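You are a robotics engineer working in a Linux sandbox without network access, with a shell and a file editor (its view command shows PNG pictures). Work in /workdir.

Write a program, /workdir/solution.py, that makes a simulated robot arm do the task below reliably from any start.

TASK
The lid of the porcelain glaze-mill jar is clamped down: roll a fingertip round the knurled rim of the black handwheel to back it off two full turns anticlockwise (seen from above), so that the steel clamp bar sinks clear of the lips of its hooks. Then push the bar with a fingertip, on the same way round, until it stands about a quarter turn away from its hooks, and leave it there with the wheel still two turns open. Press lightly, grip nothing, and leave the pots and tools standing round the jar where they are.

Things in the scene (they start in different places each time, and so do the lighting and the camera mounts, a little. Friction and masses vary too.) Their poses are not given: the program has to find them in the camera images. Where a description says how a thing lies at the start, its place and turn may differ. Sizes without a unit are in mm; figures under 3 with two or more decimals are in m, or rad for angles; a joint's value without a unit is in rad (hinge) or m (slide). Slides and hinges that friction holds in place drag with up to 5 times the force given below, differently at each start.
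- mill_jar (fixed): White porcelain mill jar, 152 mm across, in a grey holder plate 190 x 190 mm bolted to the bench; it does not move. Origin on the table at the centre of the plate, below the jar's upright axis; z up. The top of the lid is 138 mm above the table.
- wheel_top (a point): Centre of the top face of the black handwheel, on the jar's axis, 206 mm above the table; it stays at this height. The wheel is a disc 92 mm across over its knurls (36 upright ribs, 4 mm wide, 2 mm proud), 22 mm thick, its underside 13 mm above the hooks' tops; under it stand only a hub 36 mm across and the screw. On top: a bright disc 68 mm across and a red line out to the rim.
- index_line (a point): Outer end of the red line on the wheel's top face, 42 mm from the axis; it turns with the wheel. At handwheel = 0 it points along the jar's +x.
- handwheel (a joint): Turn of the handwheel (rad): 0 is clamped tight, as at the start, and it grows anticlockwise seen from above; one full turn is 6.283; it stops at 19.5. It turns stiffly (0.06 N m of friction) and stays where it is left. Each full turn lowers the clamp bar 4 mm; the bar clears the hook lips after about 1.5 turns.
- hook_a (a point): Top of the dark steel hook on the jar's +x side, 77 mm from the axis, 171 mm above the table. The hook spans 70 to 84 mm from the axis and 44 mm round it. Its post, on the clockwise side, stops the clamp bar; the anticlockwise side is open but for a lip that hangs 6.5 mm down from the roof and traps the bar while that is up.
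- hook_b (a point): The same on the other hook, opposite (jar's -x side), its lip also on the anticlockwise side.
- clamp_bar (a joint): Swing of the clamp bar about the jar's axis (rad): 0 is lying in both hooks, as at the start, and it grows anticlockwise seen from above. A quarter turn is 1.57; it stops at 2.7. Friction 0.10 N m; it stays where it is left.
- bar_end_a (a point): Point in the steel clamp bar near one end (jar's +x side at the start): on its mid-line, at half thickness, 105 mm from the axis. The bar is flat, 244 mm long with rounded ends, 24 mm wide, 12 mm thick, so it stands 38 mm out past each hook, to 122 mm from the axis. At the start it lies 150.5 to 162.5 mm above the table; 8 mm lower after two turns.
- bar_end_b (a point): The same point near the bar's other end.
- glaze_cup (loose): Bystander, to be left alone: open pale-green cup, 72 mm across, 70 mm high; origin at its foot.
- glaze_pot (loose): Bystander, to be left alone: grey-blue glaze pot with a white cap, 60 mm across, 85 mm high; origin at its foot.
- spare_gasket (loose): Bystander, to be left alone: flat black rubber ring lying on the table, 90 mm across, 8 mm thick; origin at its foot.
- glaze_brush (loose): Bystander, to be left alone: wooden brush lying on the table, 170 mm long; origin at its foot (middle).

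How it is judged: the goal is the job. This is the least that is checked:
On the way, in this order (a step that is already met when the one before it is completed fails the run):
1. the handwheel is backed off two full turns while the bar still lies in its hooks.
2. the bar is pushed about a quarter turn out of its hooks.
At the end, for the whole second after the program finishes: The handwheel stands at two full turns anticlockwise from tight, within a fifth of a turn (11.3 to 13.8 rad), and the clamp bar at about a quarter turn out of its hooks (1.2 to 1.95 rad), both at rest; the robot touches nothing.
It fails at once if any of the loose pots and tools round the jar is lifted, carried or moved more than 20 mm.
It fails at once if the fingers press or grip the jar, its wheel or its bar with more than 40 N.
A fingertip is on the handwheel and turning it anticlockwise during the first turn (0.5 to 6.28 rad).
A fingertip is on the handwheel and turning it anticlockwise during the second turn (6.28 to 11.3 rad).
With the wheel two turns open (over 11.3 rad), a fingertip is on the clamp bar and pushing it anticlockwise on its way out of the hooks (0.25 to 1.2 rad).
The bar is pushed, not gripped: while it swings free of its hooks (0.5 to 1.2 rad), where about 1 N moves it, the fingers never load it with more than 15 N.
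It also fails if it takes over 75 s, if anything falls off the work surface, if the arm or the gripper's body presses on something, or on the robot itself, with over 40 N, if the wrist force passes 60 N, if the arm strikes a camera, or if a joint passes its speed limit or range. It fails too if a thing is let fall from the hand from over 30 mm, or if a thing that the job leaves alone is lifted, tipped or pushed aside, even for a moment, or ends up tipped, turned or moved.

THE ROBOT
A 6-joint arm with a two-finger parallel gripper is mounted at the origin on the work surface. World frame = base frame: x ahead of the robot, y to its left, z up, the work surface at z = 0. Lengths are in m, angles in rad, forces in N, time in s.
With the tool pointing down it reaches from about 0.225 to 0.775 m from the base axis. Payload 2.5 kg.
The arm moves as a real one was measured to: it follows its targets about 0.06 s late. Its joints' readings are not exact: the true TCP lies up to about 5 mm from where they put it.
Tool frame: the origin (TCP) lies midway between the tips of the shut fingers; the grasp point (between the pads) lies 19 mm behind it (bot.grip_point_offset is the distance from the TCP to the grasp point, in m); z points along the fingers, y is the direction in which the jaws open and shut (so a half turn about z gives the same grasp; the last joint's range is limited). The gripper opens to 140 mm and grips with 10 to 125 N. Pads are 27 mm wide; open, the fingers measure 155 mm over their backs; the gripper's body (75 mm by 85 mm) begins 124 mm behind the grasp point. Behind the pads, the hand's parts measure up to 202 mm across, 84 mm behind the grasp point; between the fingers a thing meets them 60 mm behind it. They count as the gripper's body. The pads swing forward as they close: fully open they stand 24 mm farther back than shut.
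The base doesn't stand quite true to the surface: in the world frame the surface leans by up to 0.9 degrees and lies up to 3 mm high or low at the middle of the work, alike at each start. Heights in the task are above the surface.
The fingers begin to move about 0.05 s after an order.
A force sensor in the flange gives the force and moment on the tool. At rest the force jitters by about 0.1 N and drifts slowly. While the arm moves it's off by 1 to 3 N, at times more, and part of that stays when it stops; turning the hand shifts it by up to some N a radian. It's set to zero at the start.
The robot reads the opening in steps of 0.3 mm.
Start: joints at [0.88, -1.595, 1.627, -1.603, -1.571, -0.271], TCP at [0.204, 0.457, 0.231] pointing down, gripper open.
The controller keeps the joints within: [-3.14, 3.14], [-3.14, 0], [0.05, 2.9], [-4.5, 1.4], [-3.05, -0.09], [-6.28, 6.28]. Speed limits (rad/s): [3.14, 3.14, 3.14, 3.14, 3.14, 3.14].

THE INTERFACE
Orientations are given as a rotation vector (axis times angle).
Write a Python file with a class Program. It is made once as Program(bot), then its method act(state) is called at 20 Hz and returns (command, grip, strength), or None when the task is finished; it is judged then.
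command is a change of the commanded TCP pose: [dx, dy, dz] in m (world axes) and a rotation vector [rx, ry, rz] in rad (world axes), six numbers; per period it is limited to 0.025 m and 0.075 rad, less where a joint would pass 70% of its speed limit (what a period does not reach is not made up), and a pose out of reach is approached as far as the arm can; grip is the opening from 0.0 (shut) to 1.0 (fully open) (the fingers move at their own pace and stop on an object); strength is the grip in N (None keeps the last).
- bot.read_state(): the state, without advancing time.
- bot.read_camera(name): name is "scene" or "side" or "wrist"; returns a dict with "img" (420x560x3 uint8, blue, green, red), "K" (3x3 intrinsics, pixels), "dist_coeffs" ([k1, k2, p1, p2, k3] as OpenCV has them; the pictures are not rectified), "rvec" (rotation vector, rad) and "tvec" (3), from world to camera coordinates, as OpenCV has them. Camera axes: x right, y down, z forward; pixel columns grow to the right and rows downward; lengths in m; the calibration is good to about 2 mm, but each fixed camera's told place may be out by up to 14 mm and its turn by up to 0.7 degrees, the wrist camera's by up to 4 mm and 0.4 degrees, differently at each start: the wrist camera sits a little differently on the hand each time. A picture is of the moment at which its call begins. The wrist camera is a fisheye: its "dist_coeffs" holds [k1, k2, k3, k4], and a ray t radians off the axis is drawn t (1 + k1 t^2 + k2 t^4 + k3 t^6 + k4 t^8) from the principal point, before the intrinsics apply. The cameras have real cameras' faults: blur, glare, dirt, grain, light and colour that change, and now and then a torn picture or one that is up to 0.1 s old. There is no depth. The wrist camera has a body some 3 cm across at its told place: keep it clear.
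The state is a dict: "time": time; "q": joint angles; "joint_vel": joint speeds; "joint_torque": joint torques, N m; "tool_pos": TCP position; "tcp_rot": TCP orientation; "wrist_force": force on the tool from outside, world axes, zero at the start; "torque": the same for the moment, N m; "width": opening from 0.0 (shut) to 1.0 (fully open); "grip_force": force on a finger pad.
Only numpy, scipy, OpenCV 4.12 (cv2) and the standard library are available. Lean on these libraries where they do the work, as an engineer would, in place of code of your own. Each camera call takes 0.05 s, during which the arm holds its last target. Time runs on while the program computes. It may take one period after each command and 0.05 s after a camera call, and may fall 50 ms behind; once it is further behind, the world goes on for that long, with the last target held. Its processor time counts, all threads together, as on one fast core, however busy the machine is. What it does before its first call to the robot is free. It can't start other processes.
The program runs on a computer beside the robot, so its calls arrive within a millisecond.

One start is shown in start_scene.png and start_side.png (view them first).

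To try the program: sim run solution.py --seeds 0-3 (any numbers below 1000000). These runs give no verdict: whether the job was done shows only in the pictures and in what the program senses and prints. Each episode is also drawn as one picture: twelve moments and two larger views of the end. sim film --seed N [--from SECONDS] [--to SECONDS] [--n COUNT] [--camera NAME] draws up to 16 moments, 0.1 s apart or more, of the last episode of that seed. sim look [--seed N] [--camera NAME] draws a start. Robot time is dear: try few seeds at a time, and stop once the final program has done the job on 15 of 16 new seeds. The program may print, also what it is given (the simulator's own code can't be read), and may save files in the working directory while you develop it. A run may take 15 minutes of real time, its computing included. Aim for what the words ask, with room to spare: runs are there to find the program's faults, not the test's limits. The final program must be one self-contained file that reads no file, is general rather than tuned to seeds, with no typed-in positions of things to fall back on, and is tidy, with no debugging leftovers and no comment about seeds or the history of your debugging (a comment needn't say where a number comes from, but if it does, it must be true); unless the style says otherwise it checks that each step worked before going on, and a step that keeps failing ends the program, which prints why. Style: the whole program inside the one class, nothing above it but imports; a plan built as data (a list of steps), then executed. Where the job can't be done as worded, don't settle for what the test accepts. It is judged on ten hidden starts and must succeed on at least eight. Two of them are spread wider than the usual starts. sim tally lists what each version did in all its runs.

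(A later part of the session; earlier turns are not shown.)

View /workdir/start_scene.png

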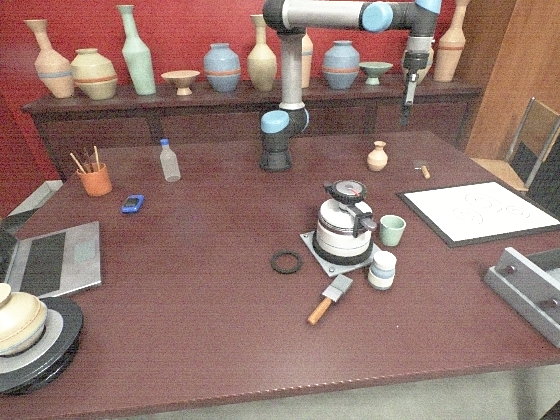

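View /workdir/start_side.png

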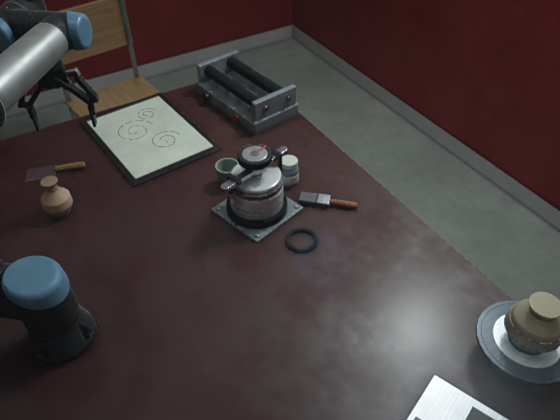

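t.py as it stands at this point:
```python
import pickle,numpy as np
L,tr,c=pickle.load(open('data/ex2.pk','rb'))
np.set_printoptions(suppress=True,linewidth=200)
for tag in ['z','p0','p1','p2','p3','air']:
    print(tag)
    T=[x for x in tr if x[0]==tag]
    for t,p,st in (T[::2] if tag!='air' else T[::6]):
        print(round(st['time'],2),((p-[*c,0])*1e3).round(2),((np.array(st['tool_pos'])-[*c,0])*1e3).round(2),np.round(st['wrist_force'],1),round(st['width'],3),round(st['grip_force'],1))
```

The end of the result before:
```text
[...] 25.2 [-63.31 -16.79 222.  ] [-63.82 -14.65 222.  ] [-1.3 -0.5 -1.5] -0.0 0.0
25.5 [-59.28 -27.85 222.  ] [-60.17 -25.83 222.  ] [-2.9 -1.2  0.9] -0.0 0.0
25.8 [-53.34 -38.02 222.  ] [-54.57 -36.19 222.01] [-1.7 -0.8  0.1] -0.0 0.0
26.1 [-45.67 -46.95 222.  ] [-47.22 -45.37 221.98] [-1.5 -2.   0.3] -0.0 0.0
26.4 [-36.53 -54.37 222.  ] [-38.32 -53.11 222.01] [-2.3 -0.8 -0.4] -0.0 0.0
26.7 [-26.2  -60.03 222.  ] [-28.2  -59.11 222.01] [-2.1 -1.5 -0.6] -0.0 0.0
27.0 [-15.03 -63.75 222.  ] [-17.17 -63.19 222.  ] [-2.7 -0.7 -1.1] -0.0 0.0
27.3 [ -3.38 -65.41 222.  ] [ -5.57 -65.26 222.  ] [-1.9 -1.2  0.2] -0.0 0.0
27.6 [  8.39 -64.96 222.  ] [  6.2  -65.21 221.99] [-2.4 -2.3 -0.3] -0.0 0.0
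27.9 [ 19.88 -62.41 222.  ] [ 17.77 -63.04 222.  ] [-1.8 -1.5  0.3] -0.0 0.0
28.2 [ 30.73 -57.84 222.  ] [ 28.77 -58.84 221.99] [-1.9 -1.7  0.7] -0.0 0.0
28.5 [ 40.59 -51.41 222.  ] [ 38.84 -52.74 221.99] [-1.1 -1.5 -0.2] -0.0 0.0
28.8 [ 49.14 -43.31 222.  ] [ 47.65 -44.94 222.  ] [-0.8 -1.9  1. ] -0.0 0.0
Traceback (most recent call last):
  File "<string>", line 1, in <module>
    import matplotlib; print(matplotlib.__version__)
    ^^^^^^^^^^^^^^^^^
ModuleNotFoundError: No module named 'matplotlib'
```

```bash
cd /workdir; cat > solution.py <<'E'
import cv2
import numpy as np
from scipy.ndimage import gaussian_filter1d, maximum_filter
from scipy.optimize import least_squares
from scipy.spatial.transform import Rotation


class Program:
    """Opens the mill jar's clamp with the tips of the shut fingers.

    The wrist camera finds the wheel and reads its red line; touch gives its height and keeps the
    fingertip on its rim. Each step of the plan is a generator that yields one command per period
    and returns None if it worked, or else the reason why not.
    """

    PERIOD = 0.05

    # The jar
    WHEEL_TOP = 0.206
    WHEEL_R = 0.046
    DISC_R = 0.034
    BAR_TOP = 0.1545                        # with the wheel two turns open
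    BAR_HALF_WIDTH = 0.012

    # The hand
    TIP_HALF = np.array([0.0135, 0.0075])   # half sides of the shut fingertips, tool x and y
    STIFFNESS = np.array([8500.0, 5000.0])  # N/m against a sideways push, tool x and y

    # The job
    WHEEL_GOAL = 4 * np.pi + 0.08
    BAR_GOAL = np.pi / 2
    SURVEY_POSES = ((0.40, 0.0, 0.33), (0.45, 0.12, 0.29), (0.45, -0.12, 0.29))
    CLEARANCE = 0.013                       # gap kept to a part before feeling for it
    ROLL_DEPTH = 0.017                      # fingertip below the wheel's top while rolling
    ROLL_SPEED = 0.032
    PRESS_RANGE = (9.0, 18.0)               # N on the rim
    PUSH_R = 0.108                          # fingertip's distance from the axis on the bar
    PUSH_DEPTH = 0.066                      # fingertip below the wheel's top while pushing

    def __init__(self, bot):
        self.bot = bot
        self.state = None
        self.pos = None                     # commanded TCP position
        self.yaw = None                     # commanded heading of tool x, the camera's side
        self.seen_axis = None               # jar's axis as the camera places it
        self.axis = None                    # jar's axis as the fingertip finds it
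        self.top = self.WHEEL_TOP
        self.jar_yaw = None
        self.wheel = 0.0                    # wheel's turn at its last reading
        self.rolled = 0.0                   # turn rolled since that reading, had nothing slipped
        self.bar = 0.0
        self.plan = [                       # name, step, tries
            ("find the jar", self.find_jar, 2),
            ("measure the wheel", self.measure_wheel, 3),
            ("feel the wheel's height", self.feel_height, 2),
            ("roll the wheel two turns open", self.open_wheel, 4),
            ("push the bar a quarter turn", self.swing_bar, 3),
            ("check the result", self.check_result, 2),
        ]
        self.commands = self.execute()

    def act(self, state):
        self.state = state
        return next(self.commands, None)

    def execute(self):
        self.adopt_pose()
        for name, step, tries in self.plan:
            for _ in range(tries):
                fault = yield from step()
                if fault is None:
                    break
                print(f"{name}: {fault}")
            else:
                print(f"Stopped: could not {name}: {fault}.")
                yield from self.rise()
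                return
        print(f"Done: wheel at {self.wheel:.2f} rad, bar at {self.bar:.2f} rad.")

    # ---------------------------------------------------------------- steps

    def find_jar(self):
        yield from self.move([*self.pos[:2], max(self.pos[2], 0.28)], settle=False)
        for pose in self.SURVEY_POSES:
            yield from self.move(pose, yaw=0.0)
            cam = self.bot.read_camera("wrist")
            for guess in self.disc_candidates(cam):
                sight = self.sight_wheel(cam, guess)
                if sight is not None:
                    self.seen_axis = self.axis = sight[0]
                    return None
        return "no black wheel with a bright disc and a red line in view"

    def measure_wheel(self):
        yield from self.overlook(0.0)
        sights = yield from self.steady_sight()
        if sights is None:
            return "no steady view of the wheel"
        self.seen_axis, self.jar_yaw = sights
        self.axis = self.seen_axis.copy()
        return None

    def feel_height(self):
        spot = self.axis + [self.DISC_R, 0.0]
        yield from self.move([*spot, self.pos[2]], settle=False)
        yield from self.move([*spot, self.WHEEL_TOP + self.CLEARANCE], speed=0.1)
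        touched = yield from self.feel(np.array([0.0, 0.0, -1.0]), 2 * self.CLEARANCE)
        if touched:
            self.top = self.state["tool_pos"][2]
        yield from self.move([*spot, self.top + self.CLEARANCE], speed=0.1, settle=False)
        return None if touched else "the wheel's top is not where it was seen"

    def open_wheel(self):
        # The hand hides the wheel from its far side: a whole roll starts there and so ends in
        # view, and a short second roll is done on the near side.
        side = np.array([1.0 if self.WHEEL_GOAL - self.wheel > np.pi else -1.0, 0.0])
        start = self.axis + side * (self.WHEEL_R + self.TIP_HALF[0] + self.CLEARANCE)
        yield from self.move([*start, self.pos[2]], yaw=0.0, settle=False)
        if not (yield from self.lower(self.top - self.ROLL_DEPTH)):
            return "the way down beside the wheel is blocked"
        fault = yield from self.roll(side)
        away = self.pos[:2] + self.CLEARANCE * self.rim_contact(self.pos[:2])[0]
        yield from self.move([*away, self.pos[2]], speed=0.06, settle=False)
        yield from self.overlook(0.0)
        if not (yield from self.read_wheel()):
            return "cannot read the red line"
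        if self.wheel < 4 * np.pi - 0.05:
            return fault or f"the wheel is open only {self.wheel:.2f} rad"
        return None

    def swing_bar(self):
        # Push the end that stays nearer the robot, the camera facing the jar.
        to_jar = np.arctan2(self.axis[1], self.axis[0])
        mid_swing = self.wrap(2 * (self.jar_yaw + self.BAR_GOAL / 2 - to_jar)) / 2 + to_jar
        shut_yaw = mid_swing - self.BAR_GOAL / 2
        first = shut_yaw + self.bar - self.CLEARANCE / self.PUSH_R
        last = shut_yaw + self.BAR_GOAL
        yield from self.move([*self.behind_bar(first), self.top + 0.03], yaw=first, settle=False)
        if not (yield from self.lower(self.top - self.PUSH_DEPTH)):
            return "the way down beside the bar is blocked"
        fault = yield from self.push(last)
        back = self.yaw - self.CLEARANCE / self.PUSH_R
        yield from self.move([*self.behind_bar(back), self.pos[2]], yaw=back, speed=0.06, settle=False)
        yield from self.overlook(self.yaw)
        if not (yield from self.read_bar()):
            return "cannot see the bar"
        if abs(self.bar - self.BAR_GOAL) > 0.15:
            return fault or f"the bar stands at {self.bar:.2f} rad"
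        return None

    def check_result(self):
        if not (yield from self.read_wheel()):
            return "cannot read the red line"
        if abs(self.wheel - 4 * np.pi) > 0.5:
            return f"the wheel stands at {self.wheel:.2f} rad"
        return None

    # ---------------------------------------------------------------- contact

    def pad_load(self):
        """Load on the shut fingers: the pad reading is the mean of the two."""
        return 2 * self.state["grip_force"]

    def feel(self, direction, reach):
        """Creeps along direction; True on touching something within reach."""
        stride = 0.01 * self.PERIOD
        for _ in range(round(reach / stride)):
            if self.pad_load() > 1.0:
                return True
            yield self.command(self.pos + stride * direction)
        return False

    def lower(self, z):
        """Goes straight down to z; comes up again and returns False if something is in the way."""
        yield from self.move([*self.pos[:2], self.top + 0.008], speed=0.1)
        while self.pos[2] > z:
            if self.pad_load() > 2.0:
                yield from self.rise()
                return False
            yield self.command([*self.pos[:2], max(z, self.pos[2] - 0.04 * self.PERIOD)])
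        yield from self.hold(4)
        return True

    def rim_contact(self, xy):
        """For the fingertip at xy: the rim's outward normal at its nearest point, and the gap."""
        offset = xy - self.axis
        nearest = offset - np.clip(offset, -self.TIP_HALF, self.TIP_HALF)
        distance = np.linalg.norm(nearest)
        return nearest / distance, distance - self.WHEEL_R

    def roll(self, side):
        """Rolls the fingertip anticlockwise round the rim until the wheel is at its goal.

        The hand keeps its heading, so the rim travels as far as the fingertip does. Any error in
        the pressing force shifts the estimate of the axis, which so settles on the true one.
        """
        tare = np.array(self.state["wrist_force"][:2])
        if not (yield from self.feel(np.array([*-side, 0.0]), 2 * self.CLEARANCE)):
            return "the rim is not where it was seen"
        normal, gap = self.rim_contact(np.array(self.state["tool_pos"][:2]))
        self.axis = self.axis + gap * normal
        press, drag, speed, loose = self.PRESS_RANGE[0], 0.0, 0.0, 0
        tick = 0
        while self.wheel + self.rolled < self.WHEEL_GOAL:
            if self.pad_load() > 32.0:
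                return "the fingertip jammed on the rim"
            loose = loose + 1 if self.pad_load() < 0.5 else 0
            if loose > 20:
                return "the fingertip lost the rim"
            if self.state["time"] > 58.0:
                return "out of time"

            normal, _ = self.rim_contact(self.pos[:2])
            tangent = np.array([-normal[1], normal[0]])
            force = self.state["wrist_force"][:2] - tare
            drag += 0.1 * (-force @ tangent - drag)
            press += 0.1 * (np.clip(2.2 * drag, *self.PRESS_RANGE) - press)
            stiffness = self.STIFFNESS @ normal ** 2
            self.axis = self.axis + normal * 0.25 * (force @ normal - press) / stiffness

            speed = min(self.ROLL_SPEED, speed + 0.003)
            ahead = self.pos[:2] + tangent * speed * self.PERIOD
            normal, gap = self.rim_contact(ahead)
            yield self.command([*(ahead - normal * (gap + press / stiffness)), self.pos[2]])
            self.rolled += speed * self.PERIOD / self.WHEEL_R

            tick += 1
            if tick % 10 == 0 and normal[0] < -0.2:
                sight = self.sight_wheel(self.bot.read_camera("wrist"), self.seen_axis)
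                if sight is not None:
                    self.count_turn(sight[1])
        yield from self.hold(3)
        return None

    def behind_bar(self, yaw):
        """Where the fingertip lies flat on the clockwise side of a bar that runs along yaw."""
        beside = self.BAR_HALF_WIDTH + self.TIP_HALF[1]
        return self.axis - self.PUSH_R * self.unit(yaw) + beside * self.unit(yaw + np.pi / 2)

    def push(self, last):
        """Swings the hand round the axis to heading last, slowly until the bar is past the lips."""
        free = self.yaw + 0.4
        while self.yaw < last:
            if self.pad_load() > 10.0:
                return "the bar resists"
            yaw = min(last, self.yaw + (0.15 if self.yaw < free else 0.35) * self.PERIOD)
            yield self.command([*self.behind_bar(yaw), self.pos[2]], yaw)
        yield from self.hold(4)
        return None

    # ---------------------------------------------------------------- motion

    def adopt_pose(self):
        self.pos = np.array(self.state["tool_pos"], float)
        tool_x = Rotation.from_rotvec(self.state["tcp_rot"]).apply([1.0, 0.0, 0.0])
        self.yaw = np.arctan2(tool_x[1], tool_x[0])

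    def command(self, pos, yaw=None):
        """One period's order: go to pos and yaw, pointing down, fingers shut."""
        pos, yaw = np.array(pos, float), self.yaw if yaw is None else yaw
        change = np.array([*(pos - self.pos), 0.0, 0.0, yaw - self.yaw])
        self.pos, self.yaw = pos, yaw
        return change, 0.0, 60.0

    def hold(self, periods):
        for _ in range(periods):
            yield self.command(self.pos)

    def move(self, pos, yaw=None, speed=0.25, settle=True):
        """Straight move, eased at both ends; speed is its mean."""
        start, start_yaw = self.pos, self.yaw
        shift, turn = np.array(pos) - start, 0.0 if yaw is None else yaw - start_yaw
        periods = int(np.ceil(max(np.linalg.norm(shift) / speed, abs(turn) / 0.9) / self.PERIOD))
        for share in (1 - np.cos(np.linspace(0, np.pi, periods + 1)[1:])) / 2:
            yield self.command(start + share * shift, start_yaw + share * turn)
        if settle:
            yield from self.hold(5)
            self.pos = np.array(self.state["tool_pos"], float)

    def rise(self):
        yield from self.move([*self.pos[:2], max(self.pos[2], self.top + 0.03)], speed=0.12, settle=False)

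    def overlook(self, yaw):
        """Puts the camera over the jar, with the fingers out of its way."""
        yield from self.rise()
        yield from self.move([*(self.axis - 0.11 * self.unit(yaw)), self.top + 0.03], yaw)

    # ---------------------------------------------------------------- readings

    def steady_sight(self):
        """The wheel's (axis, red line's heading) once two pictures agree on it, or None."""
        earlier = []
        for _ in range(6):
            sight = self.sight_wheel(self.bot.read_camera("wrist"), self.seen_axis)
            yield from self.hold(1)
            if sight is None:
                continue
            for axis, line in earlier:
                turn = self.wrap(sight[1] - line)
                if np.linalg.norm(sight[0] - axis) < 0.002 and abs(turn) < 0.08:
                    return (sight[0] + axis) / 2, line + turn / 2
            earlier.append(sight)
        return None

    def count_turn(self, line):
        """Takes the wheel's turn from the red line; slip can only leave it short of the roll."""
        most = self.wheel + self.rolled + 0.8
        self.wheel = most - (most - (line - self.jar_yaw)) % (2 * np.pi)
        self.rolled = 0.0

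    def read_wheel(self):
        sight = yield from self.steady_sight()
        if sight is not None:
            self.count_turn(sight[1])
        return sight is not None

    def read_bar(self):
        earlier = []
        for _ in range(6):
            swing = self.sight_bar(self.bot.read_camera("wrist"))
            yield from self.hold(1)
            if swing is None:
                continue
            if any(abs(swing - other) < 0.05 for other in earlier):
                self.bar = swing
                return True
            earlier.append(swing)
        return False

    # ---------------------------------------------------------------- vision

    @staticmethod
    def unit(angle):
        return np.stack([np.cos(angle), np.sin(angle)], axis=-1)

    @staticmethod
    def wrap(angle):
        return (angle + np.pi) % (2 * np.pi) - np.pi

    @staticmethod
    def sample(cam, xy, z):
        """Colours that a wrist picture shows at a 2-D array of points on the level plane z."""
        points = np.dstack([xy, np.full(xy.shape[:2], z)]).reshape(-1, 1, 3)
        pixels, _ = cv2.fisheye.projectPoints(
            points, *(np.asarray(cam[key], float) for key in ("rvec", "tvec", "K", "dist_coeffs")))
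        pixels = pixels.reshape(xy.shape).astype(np.float32)
        return cv2.remap(cam["img"], pixels, None, cv2.INTER_LINEAR).astype(np.float32)

    def sample_wheel(self, cam, centre, angles, radii):
        return self.sample(cam, centre + self.unit(angles)[:, None] * radii[:, None], self.top)

    def disc_candidates(self, cam):
        """Places within reach that look most like a bright disc in a dark ring, best first."""
        cell, half = 0.003, 15
        xy = np.dstack(np.meshgrid(np.arange(0.2, 0.85, cell), np.arange(-0.45, 0.45, cell)))
        grey = self.sample(cam, xy, self.top).mean(axis=2)
        r = cell * np.hypot(*np.mgrid[-half:half + 1, -half:half + 1])
        match = cv2.matchTemplate(grey, np.float32(r < self.DISC_R), cv2.TM_CCOEFF_NORMED,
                                  mask=np.float32((r > 0.014) & (r < 0.044)))
        match = np.nan_to_num(match, posinf=0.0, neginf=0.0)
        peaks = sorted(np.argwhere(match == maximum_filter(match, half)), key=lambda p: -match[tuple(p)])
        return [xy[row + half, col + half] for row, col in peaks[:6]]

    def sight_wheel(self, cam, centre):
        """The disc's centre and the red line's heading, or None if either is unclear."""
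        angles, radii = np.radians(np.arange(0, 360, 5)), np.arange(0.022, 0.046, 0.0005)
        for _ in range(2):
            grey = self.sample_wheel(cam, centre, angles, radii).mean(axis=2)
            slope = gaussian_filter1d(grey, 2, axis=1, order=1, mode="nearest")
            edge = centre + self.unit(angles) * radii[slope.argmin(axis=1), None]
            fit = least_squares(lambda c: np.hypot(*(edge - c[:2]).T) - c[2],
                                [*centre, self.DISC_R], loss="cauchy", f_scale=0.0007)
            centre = fit.x[:2]
        if abs(fit.x[2] - self.DISC_R) > 0.004 or np.mean(abs(fit.fun) < 0.0015) < 0.65:
            return None

        angles = np.radians(np.arange(0, 360, 2))
        img = self.sample_wheel(cam, centre, angles, np.arange(0.017, 0.040, 0.0015))
        red = (img[..., 2] - img[..., :2].mean(axis=2)) / (img[..., 2] + 30)
        red -= np.median(red, axis=0)
        score = gaussian_filter1d(np.percentile(red, 35, axis=1), 1.5, mode="wrap")
        best = score.argmax()
        if score[best] - score.take([best - 10, best + 10], mode="wrap").max() < 0.06:
            return None
        return centre, angles[best]

    def sight_bar(self, cam):
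        """The bar's swing, from its long edges at both ends, or None if they are unclear."""
        sight = self.sight_wheel(cam, self.seen_axis)
        if sight is None:
            return None
        swings = np.radians(np.arange(-15, 165))
        along, across = self.unit(self.jar_yaw + swings), self.unit(self.jar_yaw + swings + np.pi / 2)
        radii = np.arange(0.060, 0.112, 0.002)
        z = self.top - self.WHEEL_TOP + self.BAR_TOP
        score = np.zeros(len(swings))
        for end in (1, -1):
            middle = sight[0] + end * along[:, None] * radii[:, None]
            for side in (1, -1):
                inner, outer = (
                    np.log(self.sample(cam, middle + side * offset * across[:, None], z) + 20)
                    for offset in (self.BAR_HALF_WIDTH - 0.0025, self.BAR_HALF_WIDTH + 0.0025))
                score += np.minimum(np.linalg.norm(inner - outer, axis=2), 0.5).mean(axis=1)
        if score.max() < 1.3 * np.median(score):
            return None
        return swings[score.argmax()]
E
cat > wrap.txt <<'E'


import pickle, os
_P = Program
class _Bot:
    def __init__(s, b, o): s.b = b; s.o = o
    def read_camera(s, n):
        c = s.b.read_camera(n); s.o.pics.append((s.o.state['time'], c, s.o.seen_axis, s.o.top, s.o.jar_yaw, s.o.where())); return c
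class Program(_P):
    def __init__(s, bot):
        s.pics = []; s.tr = []; s.counts = []
        super().__init__(_Bot(bot, s))
    def where(s):
        g = s.commands; n = []
        while g is not None and hasattr(g, 'gi_code'):
            n.append(g.gi_code.co_name); g = g.gi_yieldfrom
        return '/'.join(n[1:])
    def count_turn(s, line):
        pred = s.wheel + s.rolled
        super().count_turn(line); s.counts.append((s.state['time'], pred, s.wheel))
    def act(s, st):
        r = super().act(st)
        s.tr.append((s.where(), s.pos.copy(), s.yaw, None if s.axis is None else s.axis.copy(), st))
        if r is None:
            n = len([f for f in os.listdir('data') if f.startswith('run')])
            pickle.dump((s.pics, s.tr, s.counts), open(f'data/run{n}.pk', 'wb'))
            L = lambda k: [2*t[4]['grip_force'] for t in s.tr if k in t[0].split('/')] or [0]
            print('log', n, 'seen', np.round(s.seen_axis, 4), 'felt-seen', np.round(1e3*(s.axis-s.seen_axis), 1), 'top', round(s.top, 4), 'yaw', round(float(s.wrap(s.jar_yaw)), 2))
            print('roll load mean/max', np.round([np.mean(L('roll')), max(L('roll'))], 1), 'push', np.round([np.mean(L('push')), max(L('push'))], 1), 'height', round(max(L('feel_height')), 1), 'slip', round(sum(c[1]-c[2] for c in s.counts), 2))
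        return r
E
cat solution.py wrap.txt > dev.py; sim run dev.py --seeds 0
```

```text
seed 0: ran (42.45 s)
  peaks (forces smoothed over 0.04 s; joint_speed as a share of its limit): {'wrist_N': 12.24, 'joint_speed': 0.55}
  printed:
    Done: wheel at 12.67 rad, bar at 1.62 rad.
    log 0 seen [ 0.5688 -0.1286] felt-seen [ 4.9 -3.4] top 0.2081 yaw -0.77
    roll load mean/max [ 5.9 11.3] push [4.1 5. ] height 5.8 slip -0.07
seed 0 drawn, picture: /workdir/pics/film_4_0.png
1 run
```

View /workdir/pics/film_4_0.png

```bash
cd /workdir; cat > an.py <<'E'
import pickle,numpy as np,sys
np.set_printoptions(suppress=True,linewidth=200)
pics,tr,counts=pickle.load(open(f'data/run{sys.argv[1]}.pk','rb'))
last=None
for w,p,y,a,st in tr:
    k='/'.join(w.split('/')[:2])
    if k!=last: print(round(st['time'],2),k); last=k
print(np.round(counts,2))
T=[t for t in tr if 'roll' in t[0]]
f0=np.array(T[0][4]['wrist_force']); a0=T[-1][3]
for w,p,y,a,st in T[::4]:
    o=p[:2]-a; n=o-np.clip(o,-np.array([.0135,.0075]),[.0135,.0075]); n/=np.linalg.norm(n); f=st['wrist_force']-f0
    print(round(st['time'],2),round(np.degrees(np.arctan2(n[1],n[0]))),'N %.1f T %.1f z %.1f pad %.1f'%(f[:2]@n,f[:2]@[-n[1],n[0]],f[2],2*st['grip_force']),((a-a0)*1e3).round(1),round(st['width'],3))
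print([round(2*t[4]['grip_force'],1) for t in tr if 'push' in t[0]])
E
python3 an.py 0
```

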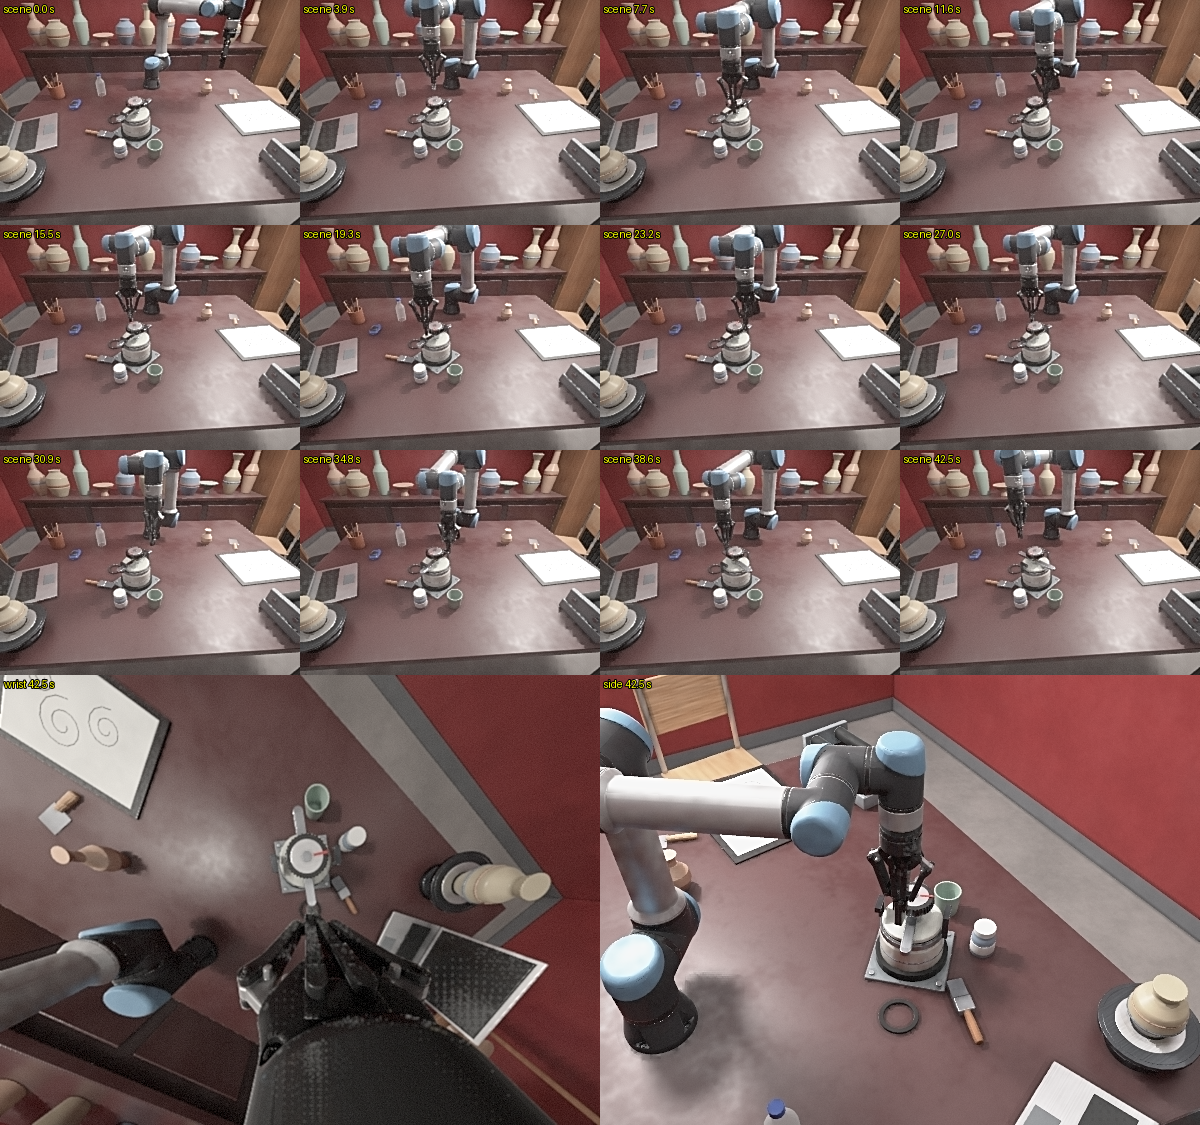

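```text
0.0 find_jar/move
2.45 measure_wheel/overlook
3.45 measure_wheel/steady_sight
3.65 feel_height/move
4.7 feel_height/feel
5.85 feel_height/move
6.0 open_wheel/move
6.2 open_wheel/lower
7.4 open_wheel/roll
27.85 open_wheel/move
28.1 open_wheel/overlook
29.0 open_wheel/read_wheel
29.2 swing_bar/move
30.2 swing_bar/lower
32.75 swing_bar/push
39.35 swing_bar/move
39.6 swing_bar/overlook
40.75 swing_bar/read_bar
40.95 check_result/read_wheel
41.15 
[[12.6   2.61  2.62]
 [13.15  2.97  3.  ]
 [13.7   3.35  3.32]
 [14.25  3.66  3.67]
 [14.8   4.01  4.05]
 [15.35  4.4   4.4 ]
 [15.9   4.75  4.71]
 [16.45  5.06  5.1 ]
 [17.    5.44  5.45]
 [24.55 10.66 10.72]
 [25.1  11.06 11.1 ]
 [25.65 11.45 11.45]
 [26.2  11.8  11.8 ]
 [26.75 12.15 12.15]
 [27.3  12.5  12.43]
 [29.2  12.67 12.67]
 [41.15 12.67 12.67]]
7.4 0 N 0.0 T 0.0 z 0.0 pad 0.0 [-4.9  3.4] 0.0
7.6 0 N 0.4 T 0.6 z -0.3 pad 0.0 [-4.9  3.4] 0.0
7.8 0 N 0.5 T 1.2 z -0.2 pad 0.0 [-4.9  3.4] 0.0
8.0 0 N -0.4 T 0.3 z 0.3 pad 0.0 [-4.9  3.4] 0.0
8.2 0 N -0.2 T 0.3 z 0.3 pad 0.0 [-4.9  3.4] 0.0
8.4 0 N -0.9 T -0.2 z 0.8 pad 0.0 [-4.9  3.4] 0.0
8.6 0 N 4.7 T -0.2 z -2.0 pad 4.9 [-3.2  3.4] -0.0
8.8 0 N 10.5 T -1.5 z -4.0 pad 10.4 [-3.1  3.4] 0.0
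9.0 0 N 8.6 T -2.1 z -2.6 pad 9.6 [-3.1  3.4] 0.0
9.2 7 N 7.3 T -2.4 z -1.9 pad 7.8 [-3.3  3.4] 0.0
9.4 15 N 6.6 T -2.2 z -1.1 pad 6.4 [-3.5  3.3] 0.0
9.6 23 N 6.5 T -2.9 z 0.6 pad 7.7 [-3.8  3.2] -0.0
9.8 32 N 7.4 T -2.2 z 0.3 pad 8.1 [-4.   3.1] -0.0
10.0 40 N 7.4 T -2.1 z -0.5 pad 8.4 [-4.2  3. ] -0.0
10.2 48 N 8.4 T -2.2 z -0.3 pad 7.9 [-4.2  3. ] -0.0
10.4 56 N 10.0 T -1.9 z 0.8 pad 7.9 [-4.2  3. ] -0.0
10.6 64 N 10.4 T -3.3 z 1.8 pad 8.1 [-4.1  3.2] -0.0
10.8 73 N 10.3 T -2.2 z 2.3 pad 9.6 [-4.   3.4] -0.0
11.0 81 N 11.2 T -3.3 z 1.7 pad 10.4 [-3.9  3.9] -0.0
11.2 89 N 11.7 T -2.0 z 2.8 pad 11.1 [-3.8  4.3] -0.0
11.4 90 N 11.0 T -1.3 z 4.6 pad 11.2 [-3.8  4.7] -0.0
11.6 90 N 9.6 T -0.7 z 4.7 pad 9.3 [-3.8  5. ] -0.0
11.8 90 N 9.3 T -1.6 z 4.2 pad 8.9 [-3.8  4.9] -0.0
12.0 90 N 8.8 T -1.4 z 3.2 pad 9.3 [-3.8  4.9] -0.0
12.2 96 N 7.2 T -1.1 z 4.0 pad 7.1 [-3.8  4.7] -0.0
12.4 104 N 6.2 T -0.0 z 3.0 pad 5.7 [-3.8  4.3] -0.0
12.6 112 N 5.7 T -2.5 z 3.4 pad 5.4 [-3.6  3.8] -0.0
12.85 120 N 5.3 T -1.2 z 2.7 pad 5.3 [-3.3  3.2] -0.0
13.05 129 N 5.2 T -1.9 z 2.0 pad 5.9 [-3.   2.6] -0.0
13.3 137 N 5.9 T -1.5 z 0.9 pad 6.2 [-2.7  2.3] -0.0
13.5 145 N 7.9 T -2.5 z 1.4 pad 6.1 [-2.6  2.2] -0.0
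13.7 153 N 8.2 T -2.1 z 1.8 pad 6.6 [-2.4  2.1] -0.0
13.95 161 N 11.5 T -2.2 z 3.0 pad 8.0 [-2.6  2.2] -0.0
14.15 170 N 9.7 T -3.7 z 2.1 pad 8.0 [-2.7  2.2] -0.0
14.4 178 N 8.9 T -1.7 z 2.1 pad 8.7 [-2.7  2.2] -0.0
14.6 180 N 10.1 T -1.9 z 1.7 pad 9.6 [-2.8  2.2] -0.0
14.8 180 N 9.0 T -1.7 z 1.4 pad 8.5 [-2.9  2.2] -0.0
15.05 -177 N 8.0 T -1.1 z 0.9 pad 6.8 [-2.9  2.2] 0.0
15.25 -169 N 4.5 T -2.2 z -1.2 pad 4.2 [-2.5  2.3] 0.0
15.5 -161 N 5.2 T -1.8 z -1.6 pad 4.1 [-2.   2.4] 0.0
15.7 -153 N 3.7 T -2.5 z -1.7 pad 4.1 [-1.5  2.6] -0.0
15.9 -144 N 5.0 T -2.8 z -2.7 pad 4.9 [-1.   2.9] -0.0
16.15 -136 N 5.5 T -2.3 z -3.7 pad 5.2 [-0.6  3.2] -0.0
16.35 -128 N 6.9 T -2.8 z -2.8 pad 5.5 [-0.4  3.5] -0.0
16.6 -120 N 5.7 T -2.8 z -3.4 pad 5.7 [-0.1  3.9] -0.0
16.8 -112 N 6.2 T -2.1 z -4.4 pad 6.4 [0.1 4.4] -0.0
17.0 -103 N 7.7 T -2.2 z -4.3 pad 7.0 [0.2 4.7] -0.0
17.25 -95 N 7.4 T -3.3 z -4.9 pad 7.2 [0.3 5.1] -0.0
17.45 -90 N 8.7 T -3.4 z -5.3 pad 7.9 [0.3 5.3] -0.0
17.65 -90 N 8.5 T -2.5 z -6.5 pad 8.6 [0.3 5.4] -0.0
17.85 -90 N 8.2 T -2.3 z -5.4 pad 9.6 [0.3 5.6] -0.0
18.05 -90 N 9.5 T -2.1 z -3.4 pad 9.9 [0.3 5.6] -0.0
18.25 -89 N 8.9 T -3.2 z -4.5 pad 8.3 [0.3 5.5] -0.0
18.45 -80 N 5.5 T -2.5 z -2.7 pad 5.7 [0.3 6. ] -0.0
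18.65 -72 N 4.0 T -2.3 z -4.2 pad 5.4 [0.1 6.8] -0.0
18.85 -64 N 4.8 T -2.0 z -3.7 pad 5.2 [-0.2  7.5] -0.0
19.05 -56 N 5.2 T -1.7 z -3.3 pad 4.5 [-0.5  8. ] -0.0
19.25 -47 N 2.9 T -2.0 z -2.8 pad 4.0 [-1.   8.7] -0.0
19.45 -39 N 3.2 T -1.5 z -2.4 pad 3.7 [-1.6  9.3] -0.0
19.65 -31 N 3.3 T -1.1 z -1.3 pad 4.3 [-2.2  9.7] -0.0
19.85 -23 N 6.1 T -2.9 z -3.3 pad 5.7 [-2.6 10. ] -0.0
20.05 -15 N 7.4 T -2.2 z -3.3 pad 7.5 [-2.8 10. ] -0.0
20.25 -7 N 7.8 T -1.2 z -3.1 pad 8.3 [-2.9 10.1] -0.0
20.45 0 N 8.6 T -1.7 z -3.3 pad 9.0 [-3.1 10.1] -0.0
20.65 0 N 9.2 T -1.6 z -3.1 pad 8.9 [-3.  10.1] -0.0
20.85 0 N 8.1 T -1.8 z -1.0 pad 8.7 [-3.2 10.1] 0.0
21.05 7 N 4.2 T -1.4 z -0.3 pad 5.3 [-3.6 10. ] 0.0
21.25 15 N 3.8 T -1.4 z 1.2 pad 3.6 [-4.1  9.9] 0.0
21.45 23 N 2.9 T -0.5 z 0.5 pad 3.2 [-4.8  9.7] 0.0
21.65 31 N 3.3 T -0.3 z 0.9 pad 3.1 [-5.5  9.4] -0.0
21.85 39 N 3.8 T -1.7 z 2.2 pad 3.2 [-6.1  9. ] -0.0
22.05 48 N 3.5 T -0.5 z 1.9 pad 3.8 [-6.7  8.4] -0.0
22.25 56 N 4.0 T -0.2 z 1.4 pad 4.7 [-7.2  7.8] -0.0
22.45 64 N 5.6 T -1.0 z 2.2 pad 4.9 [-7.5  7.3] -0.0
22.65 72 N 4.6 T -0.7 z 2.1 pad 5.1 [-7.8  6.6] -0.0
22.85 80 N 6.5 T -1.2 z 2.6 pad 5.5 [-7.9  6.1] -0.0
23.05 89 N 4.7 T -0.1 z 3.9 pad 5.5 [-8.   5.4] -0.0
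23.25 90 N 8.4 T -0.8 z 3.6 pad 8.1 [-8.   5.2] -0.0
23.45 90 N 8.7 T -0.7 z 3.0 pad 8.2 [-8.   5.1] -0.0
23.65 90 N 7.4 T -0.2 z 2.8 pad 8.3 [-8.   4.9] -0.0
23.85 90 N 9.2 T -1.4 z 2.7 pad 8.6 [-8.  5.] -0.0
24.05 95 N 6.5 T -1.0 z 1.2 pad 5.8 [-8.   4.6] -0.0
24.25 103 N 4.5 T -2.1 z 2.9 pad 4.3 [-7.9  3.9] -0.0
24.45 112 N 3.9 T 0.3 z 2.5 pad 4.1 [-7.6  2.9] -0.0
24.7 120 N 4.5 T -0.6 z 2.6 pad 3.2 [-7.3  2.2] -0.0
24.9 128 N 2.8 T -0.8 z 2.1 pad 2.3 [-6.8  1.4] -0.0
25.1 136 N 3.0 T -1.2 z 1.8 pad 2.4 [-6.1  0.7] -0.0
25.35 144 N 3.3 T -1.0 z 2.0 pad 2.2 [-5.4  0.1] -0.0
25.55 153 N 2.3 T -0.9 z 1.7 pad 2.5 [-4.6 -0.4] -0.0
25.8 161 N 5.5 T -1.6 z 2.3 pad 3.6 [-4.1 -0.7] -0.0
26.0 169 N 6.2 T -2.0 z 3.7 pad 4.9 [-3.7 -0.8] -0.0
26.2 177 N 7.4 T -1.1 z 1.8 pad 5.9 [-3.4 -0.9] -0.0
26.45 180 N 7.9 T -1.2 z 3.2 pad 7.2 [-3.2 -0.9] -0.0
26.65 180 N 8.5 T -2.0 z 2.6 pad 7.7 [-3.1 -0.9] 0.0
26.9 -178 N 6.1 T -1.2 z 0.5 pad 4.8 [-2.9 -0.9] 0.0
27.1 -170 N 0.9 T -1.7 z -0.5 pad 1.6 [-2.2 -0.8] 0.0
27.3 -161 N -0.2 T 0.1 z -1.4 pad 0.0 [-1.3 -0.6] 0.0
27.55 -153 N 1.4 T -2.7 z -0.0 pad 1.6 [-0.4 -0.2] 0.0
27.75 -149 N 1.8 T -1.1 z 0.5 pad 1.4 [0. 0.] 0.0
[0.0, 0.0, 0.0, 0.0, 0.0, 0.0, 0.0, 0.0, 0.0, 0.0, 0.0, 0.0, 0.0, 0.0, 0.0, 0.0, 0.8, 3.0, 5.0, 4.9, 4.9, 4.9, 4.9, 4.9, 4.9, 4.9, 4.9, 4.9, 4.9, 4.9, 4.9, 4.9, 4.9, 4.9, 4.9, 4.8, 4.8, 4.8, 4.8, 4.8, 4.8, 4.8, 4.8, 4.8, 4.8, 4.8, 4.7, 4.7, 4.7, 4.7, 4.7, 4.7, 4.7, 4.7, 4.6, 4.7, 4.7, 4.7, 4.7, 4.7, 4.7, 4.7, 4.7, 4.7, 4.7, 4.7, 4.7, 4.7, 4.7, 4.7, 4.7, 4.7, 4.7, 4.7, 4.7, 4.7, 4.7, 4.7, 4.7, 4.7, 4.7, 4.6, 4.6, 4.6, 4.6, 4.6, 4.6, 4.6, 4.6, 4.6, 4.6, 4.6, 4.6, 4.6, 4.6, 4.6, 4.6, 4.6, 4.6, 4.6, 4.6, 4.6, 4.6, 4.6, 4.6, 4.6, 4.5, 4.5, 4.5, 4.5, 4.5, 4.5, 4.5, 4.5, 4.5, 4.5, 4.5, 4.5, 4.5, 4.5, 4.5, 4.5, 4.5, 4.5, 4.5, 4.5, 4.5, 4.4, 4.4, 4.3, 4.3, 4.3]
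```

```bash
cd /workdir; cat > an2.py <<'E'
import pickle,numpy as np,sys
from scipy.optimize import least_squares
np.set_printoptions(suppress=True,linewidth=200)
pics,tr,counts=pickle.load(open(f'data/run{sys.argv[1]}.pk','rb'))
T=[t for t in tr if t[0].endswith('roll') and t[4]['grip_force']>0.7]
P=np.array([t[4]['tool_pos'][:2] for t in T]); F=np.array([2*t[4]['grip_force'] for t in T])
H=np.array([.0135,.0075])
def g(c,rr=0):
    o=P-c; n=o-np.clip(o,-H+rr,H-rr); d=np.linalg.norm(n,axis=1); return d-.046-rr,np.degrees(np.arctan2(n[:,1],n[:,0]))
f=least_squares(lambda x:1e3*(g(x[:2],x[3])[0]-x[2]+F*x[4]*1e-3),[*T[0][3],0,0.002,0.1]); print(f.x,f.fun.std(), f.x[:2]-pics[2][2])
gap,a=g(f.x[:2])
for i in range(0,len(P),5): print(round(a[i]),round(gap[i]*1e3,2),round(F[i],1),round(f.fun[i],2),end=' | ')
E
python3 an2.py 0
cat > t.py <<'E'
import pickle,numpy as np,cv2,sys
from solution import Program
pics,tr,counts=pickle.load(open(f'data/run0.pk','rb'))
ims=[cv2.resize(p[1]['img'][80:330,170:420],None,fx=1.5,fy=1.5) for p in pics[1:]][::2][:12]
ims+= [ims[0]*0]*(12-len(ims))
cv2.imwrite('m.png',np.vstack([np.hstack(ims[i:i+4]) for i in (0,4,8)]))
E
python3 t.py
```

View /workdir/m.png

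```text
[ 0.57079762 -0.12693944  0.00112663  0.00456689  0.18217388] 0.46579687892799104 [0.00075539 0.00357139]
0 -0.16 4.9 -0.39 | 0 -0.27 10.1 0.45 | 0 -0.35 8.7 0.15 | 7 -0.87 6.6 -0.13 | 17 -1.5 7.7 -0.0 | 28 -2.04 8.3 -0.03 | 38 -2.41 8.0 -0.22 | 49 -2.52 7.9 -0.33 | 60 -2.32 8.1 -0.27 | 71 -1.89 10.0 0.14 | 81 -1.4 10.5 0.18 | 90 -0.8 11.3 0.23 | 90 -0.6 9.3 -0.03 | 90 -0.6 9.1 -0.07 | 90 -0.67 8.4 -0.17 | 98 -1.21 5.9 -0.5 | 109 -1.75 5.4 -0.58 | 119 -2.22 5.3 -0.7 | 130 -2.51 6.2 -0.64 | 141 -2.48 6.3 -0.61 | 151 -2.09 6.6 -0.35 | 162 -1.5 7.9 0.09 | 172 -0.83 8.3 0.27 | 180 -0.23 9.6 0.44 | 180 -0.14 8.5 0.28 | -176 -0.16 5.8 0.26 | -166 -0.26 4.0 0.43 | -156 -0.43 4.0 0.7 | -145 -0.65 4.9 0.91 | -135 -0.78 5.4 0.96 | -125 -0.85 5.5 0.83 | -115 -1.01 6.2 0.54 | -104 -1.05 7.0 0.18 | -94 -1.02 7.2 -0.35 | -90 -0.9 8.5 -0.49 | -90 -0.96 9.2 -0.41 | -90 -1.0 9.9 -0.32 | -87 -1.06 7.4 -0.43 | -77 -1.32 5.4 -0.42 | -66 -1.68 5.4 -0.33 | -56 -1.93 4.5 -0.44 | -45 -2.16 4.0 -0.67 | -34 -2.38 3.3 -1.11 | -24 -2.17 5.3 -0.82 | -13 -1.55 7.5 -0.26 | -3 -0.78 8.4 0.05 | 0 -0.29 9.4 0.3 | 0 -0.27 9.0 0.35 | 9 -0.3 5.3 0.33 | 19 -0.3 3.4 0.5 | 29 -0.38 3.0 0.72 | 39 -0.49 3.2 0.84 | 49 -0.54 3.8 0.9 | 60 -0.56 4.8 0.89 | 70 -0.49 5.0 0.66 | 80 -0.51 5.6 0.22 | 90 -0.38 5.5 -0.32 | 90 -0.46 8.0 -0.13 | 90 -0.5 8.4 -0.09 | 90 -0.57 9.1 0.01 | 97 -0.69 5.8 -0.08 | 107 -0.89 4.2 -0.01 | 118 -1.17 3.8 0.03 | 128 -1.31 2.5 -0.14 | 138 -1.54 2.4 -0.35 | 149 -1.68 2.1 -0.7 | 159 -1.58 3.2 -0.73 | 170 -1.01 4.6 -0.41 | 180 -0.29 5.9 -0.13 | 180 -0.05 7.1 0.11 | -179 -0.11 6.8 0.29 | -169 -0.08 1.9 0.07 | -153 -0.43 1.6 0.36 |
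```

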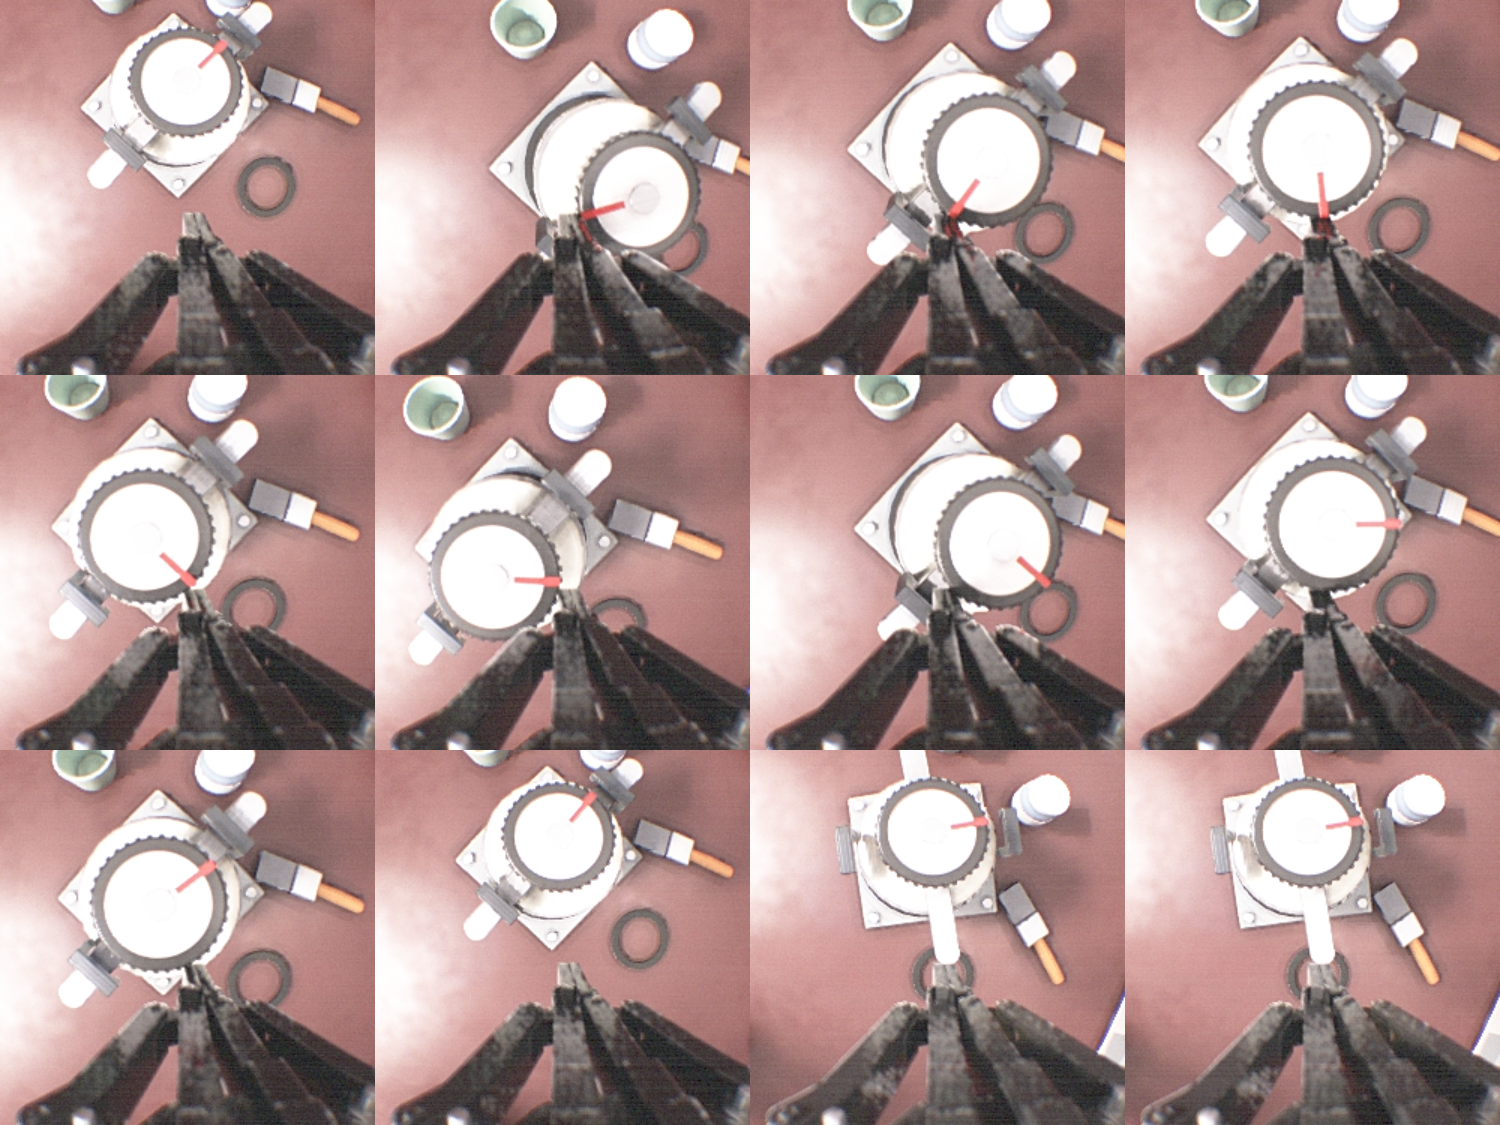

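```bash
cd /workdir; cat > ed.py <<'E'
s=open('solution.py').read()
a=s.index('    def rim_contact'); b=s.index('    def behind_bar')
s=s[:a]+'''    def rim_contact(self, xy, axis):
        """For the fingertip at xy: the rim's outward normal at its nearest point, and the gap."""
        offset = xy - axis
        nearest = offset - np.clip(offset, -self.TIP_HALF, self.TIP_HALF)
        distance = np.linalg.norm(nearest, axis=-1)
        return nearest / distance[..., None], distance - self.WHEEL_R

    def fit_axis(self):
        """Places the axis by where the fingertip has met the rim, held loosely to the camera's."""
        touches = np.array(self.touches)

        def misfit(axis):
            gaps = self.rim_contact(touches, axis)[1] + self.RIB_SINK
            return 1000 * np.concatenate([gaps, 0.5 * (axis - self.seen_axis)])

        self.axis = least_squares(misfit, self.axis).x

    def roll(self):
        """Rolls the fingertip anticlockwise round the rim until the wheel is at its goal.

        The hand keeps its heading, so the rim travels as far as the fingertip does. The pressing
        force follows the wheel's drag, to stay as light as it can without slipping.
        """
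        tare = np.array(self.state["wrist_force"][:2])
        normal, _ = self.rim_contact(self.pos[:2], self.axis)
        if not (yield from self.feel(np.array([*-normal, 0.0]), 2 * self.CLEARANCE)):
            return "the rim is not where it was seen"
        drag, speed, loose, tick = 0.0, 0.0, 0, 0
        while self.wheel + self.rolled < self.WHEEL_GOAL:
            load = self.pad_load()
            loose = loose + 1 if load < self.TOUCH else 0
            if load > self.RIM_LOAD_LIMIT:
                return "the fingertip jammed on the rim"
            if loose > 20:
                return "the fingertip lost the rim"
            if self.state["time"] > self.ROLL_DEADLINE:
                return "no time is left for rolling"
            if tick % 5 == 0 and not loose:
                self.touches.append(np.array(self.state["tool_pos"][:2]))
                self.fit_axis()

            normal, gap = self.rim_contact(self.pos[:2], self.axis)
            tangent = np.array([-normal[1], normal[0]])
            drag += 0.1 * ((tare - self.state["wrist_force"][:2]) @ tangent - drag)
            press = np.clip(2.0 * drag, *self.PRESS_RANGE)
            gap += 0.3 * (load - press) / (self.STIFFNESS @ normal ** 2)

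            speed = min(self.ROLL_SPEED, speed + 0.003)
            ahead = self.pos[:2] + tangent * speed * self.PERIOD
            normal, gap_ahead = self.rim_contact(ahead, self.axis)
            yield self.command([*(ahead + normal * (gap - gap_ahead)), self.pos[2]])
            self.rolled += speed * self.PERIOD / self.WHEEL_R

            tick += 1
            if tick % 10 == 0 and normal[0] < -0.2:
                self.glance_at_wheel()
        yield from self.hold(3)
        return None

'''+s[b:]
def rep(x,y):
    global s
    assert s.count(x)==1,x
    s=s.replace(x,y)
rep("self.roll(side)","self.roll()")
rep("self.rim_contact(self.pos[:2])[0]","self.rim_contact(self.pos[:2], self.axis)[0]")
rep("    PRESS_RANGE = (9.0, 18.0)               # N on the rim\n","""    ROLL_DEADLINE = 55.0                    # s; leaves time for the bar
    PRESS_RANGE = (8.0, 16.0)               # N on the rim
    TOUCH = 1.0                             # N on the fingers that counts as contact
    RIM_LOAD_LIMIT = 30.0
    BAR_LOAD_LIMIT = 10.0
""")
rep("    DISC_R = 0.034\n","    RIB_SINK = 0.001                        # how far a fingertip sinks into the knurls, on average\n    DISC_R = 0.034\n")
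rep("self.pad_load() > 1.0","self.pad_load() > self.TOUCH")
rep("self.pad_load() > 2.0","self.pad_load() > self.TOUCH")
rep("self.pad_load() > 10.0","self.pad_load() > self.BAR_LOAD_LIMIT")
rep("        self.top = self.WHEEL_TOP\n","        self.touches = []                   # TCP positions with the fingertip on the rim\n        self.top = self.WHEEL_TOP\n")
rep("        self.bar = 0.0\n","        self.doubt = None                   # last glance's disagreement with the count, if unconfirmed\n        self.bar = 0.0\n")
rep("""        self.rolled = 0.0

    def read_wheel""","""        self.rolled, self.doubt = 0.0, None

    def glance_at_wheel(self):
        \"\"\"Corrects the count from one picture; a large correction waits for a second one.\"\"\"
        sight = self.sight_wheel(self.bot.read_camera("wrist"), self.seen_axis)
        if sight is None:
            return
        error = self.wrap(sight[1] - self.jar_yaw - self.wheel - self.rolled)
        if abs(error) < 0.45 or (self.doubt is not None and abs(self.wrap(error - self.doubt)) < 0.45):
            self.count_turn(sight[1])
        else:
            self.doubt = error

    def read_wheel""")
rep('''        yield from self.move([*start, self.pos[2]], yaw=0.0, settle=False)
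        if not (yield from self.lower(self.top - self.ROLL_DEPTH)):
            return "the way down beside the wheel is blocked"
''','''        if not (yield from self.lower(start, 0.0, self.ROLL_DEPTH)):
            return "cannot get down beside the wheel"
''')
rep('''        yield from self.move([*self.behind_bar(first), self.top + 0.03], yaw=first, settle=False)
        if not (yield from self.lower(self.top - self.PUSH_DEPTH)):
            return "the way down beside the bar is blocked"
        fault = yield from self.push(last)
''','''        if not (yield from self.lower(self.behind_bar(first), first, self.PUSH_DEPTH)):
            return "cannot get down beside the bar"
        fault = yield from self.push(last)
        self.bar = max(self.bar, self.yaw - shut_yaw)
''')
a=s.index('    def lower'); b=s.index('    def rim_contact')
s=s[:a]+'''    def lower(self, xy, yaw, depth):
        """Goes down at xy to depth below the wheel's top; False if out of reach or blocked."""
        yield from self.move([*xy, self.pos[2]], yaw)
        yield from self.move([*xy, self.top + 0.008], yaw, speed=0.1)
        if np.linalg.norm(self.pos[:2] - xy) > 0.002:
            return False
        z = self.top - depth
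        while self.pos[2] > z:
            if self.pad_load() > self.TOUCH:
                yield from self.rise()
                return False
            yield self.command([*xy, max(z, self.pos[2] - 0.03 * self.PERIOD)])
        yield from self.hold(4)
        return True

'''+s[b:]
rep("            self.pos = np.array(self.state[\"tool_pos\"], float)\n\n    def rise","            self.adopt_pose()\n\n    def rise")
rep('''        self.pos = np.array(self.state["tool_pos"], float)
        tool_x''','''        """Takes the measured pose as the commanded one, in case an order was cut short."""
        self.pos = np.array(self.state["tool_pos"], float)
        tool_x''')
rep("        self.yaw = np.arctan2(tool_x[1], tool_x[0])","        self.yaw += self.wrap(np.arctan2(tool_x[1], tool_x[0]) - self.yaw)")
rep("self.yaw = None                     #","self.yaw = 0.0                      #")
open('solution.py','w').write(s)
E
python3 ed.py; cat solution.py wrap.txt > dev.py; sim run dev.py --seeds 1-4
```

```text
seed 1: ran (42.9 s)
  peaks (forces smoothed over 0.04 s; joint_speed as a share of its limit): {'wrist_N': 15.35, 'joint_speed': 0.37}
  printed:
    Done: wheel at 12.74 rad, bar at 1.57 rad.
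    log 2 seen [0.5586 0.1683] felt-seen [ 0.5 -1.4] top 0.2101 yaw 0.35
    roll load mean/max [ 7.4 14.2] push [3.1 3.7] height 7.8 slip -0.32
seed 2: ran (42.85 s)
  peaks (forces smoothed over 0.04 s; joint_speed as a share of its limit): {'wrist_N': 15.83, 'joint_speed': 0.54}
  printed:
    Done: wheel at 12.74 rad, bar at 1.57 rad.
    log 3 seen [0.5421 0.008 ] felt-seen [2.4 2.6] top 0.2089 yaw -0.56
    roll load mean/max [ 7.7 14.4] push [3.3 4. ] height 9.7 slip -0.35
seed 3: ran (42.6 s)
  peaks (forces smoothed over 0.04 s; joint_speed as a share of its limit): {'wrist_N': 15.47, 'joint_speed': 0.5}
  printed:
    Done: wheel at 12.74 rad, bar at 1.57 rad.
    log 1 seen [ 0.5769 -0.0374] felt-seen [-0.7  1.4] top 0.2086 yaw 0.0
    roll load mean/max [ 7.6 13.9] push [3.  3.6] height 6.9 slip -0.35
seed 4: ran (43.8 s)
  peaks (forces smoothed over 0.04 s; joint_speed as a share of its limit): {'wrist_N': 12.78, 'joint_speed': 0.53}
  printed:
    Done: wheel at 12.74 rad, bar at 1.59 rad.
    log 4 seen [ 0.6374 -0.0047] felt-seen [-0.8  1.1] top 0.2087 yaw -0.91
    roll load mean/max [ 7.5 12.1] push [1.  1.3] height 7.0 slip -0.32
seed 1 drawn, picture: /workdir/pics/film_8_1.png
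seed 2 drawn, picture: /workdir/pics/film_8_2.png
seed 3 drawn, picture: /workdir/pics/film_8_3.png
seed 4 drawn, picture: /workdir/pics/film_8_4.png
4 run
```

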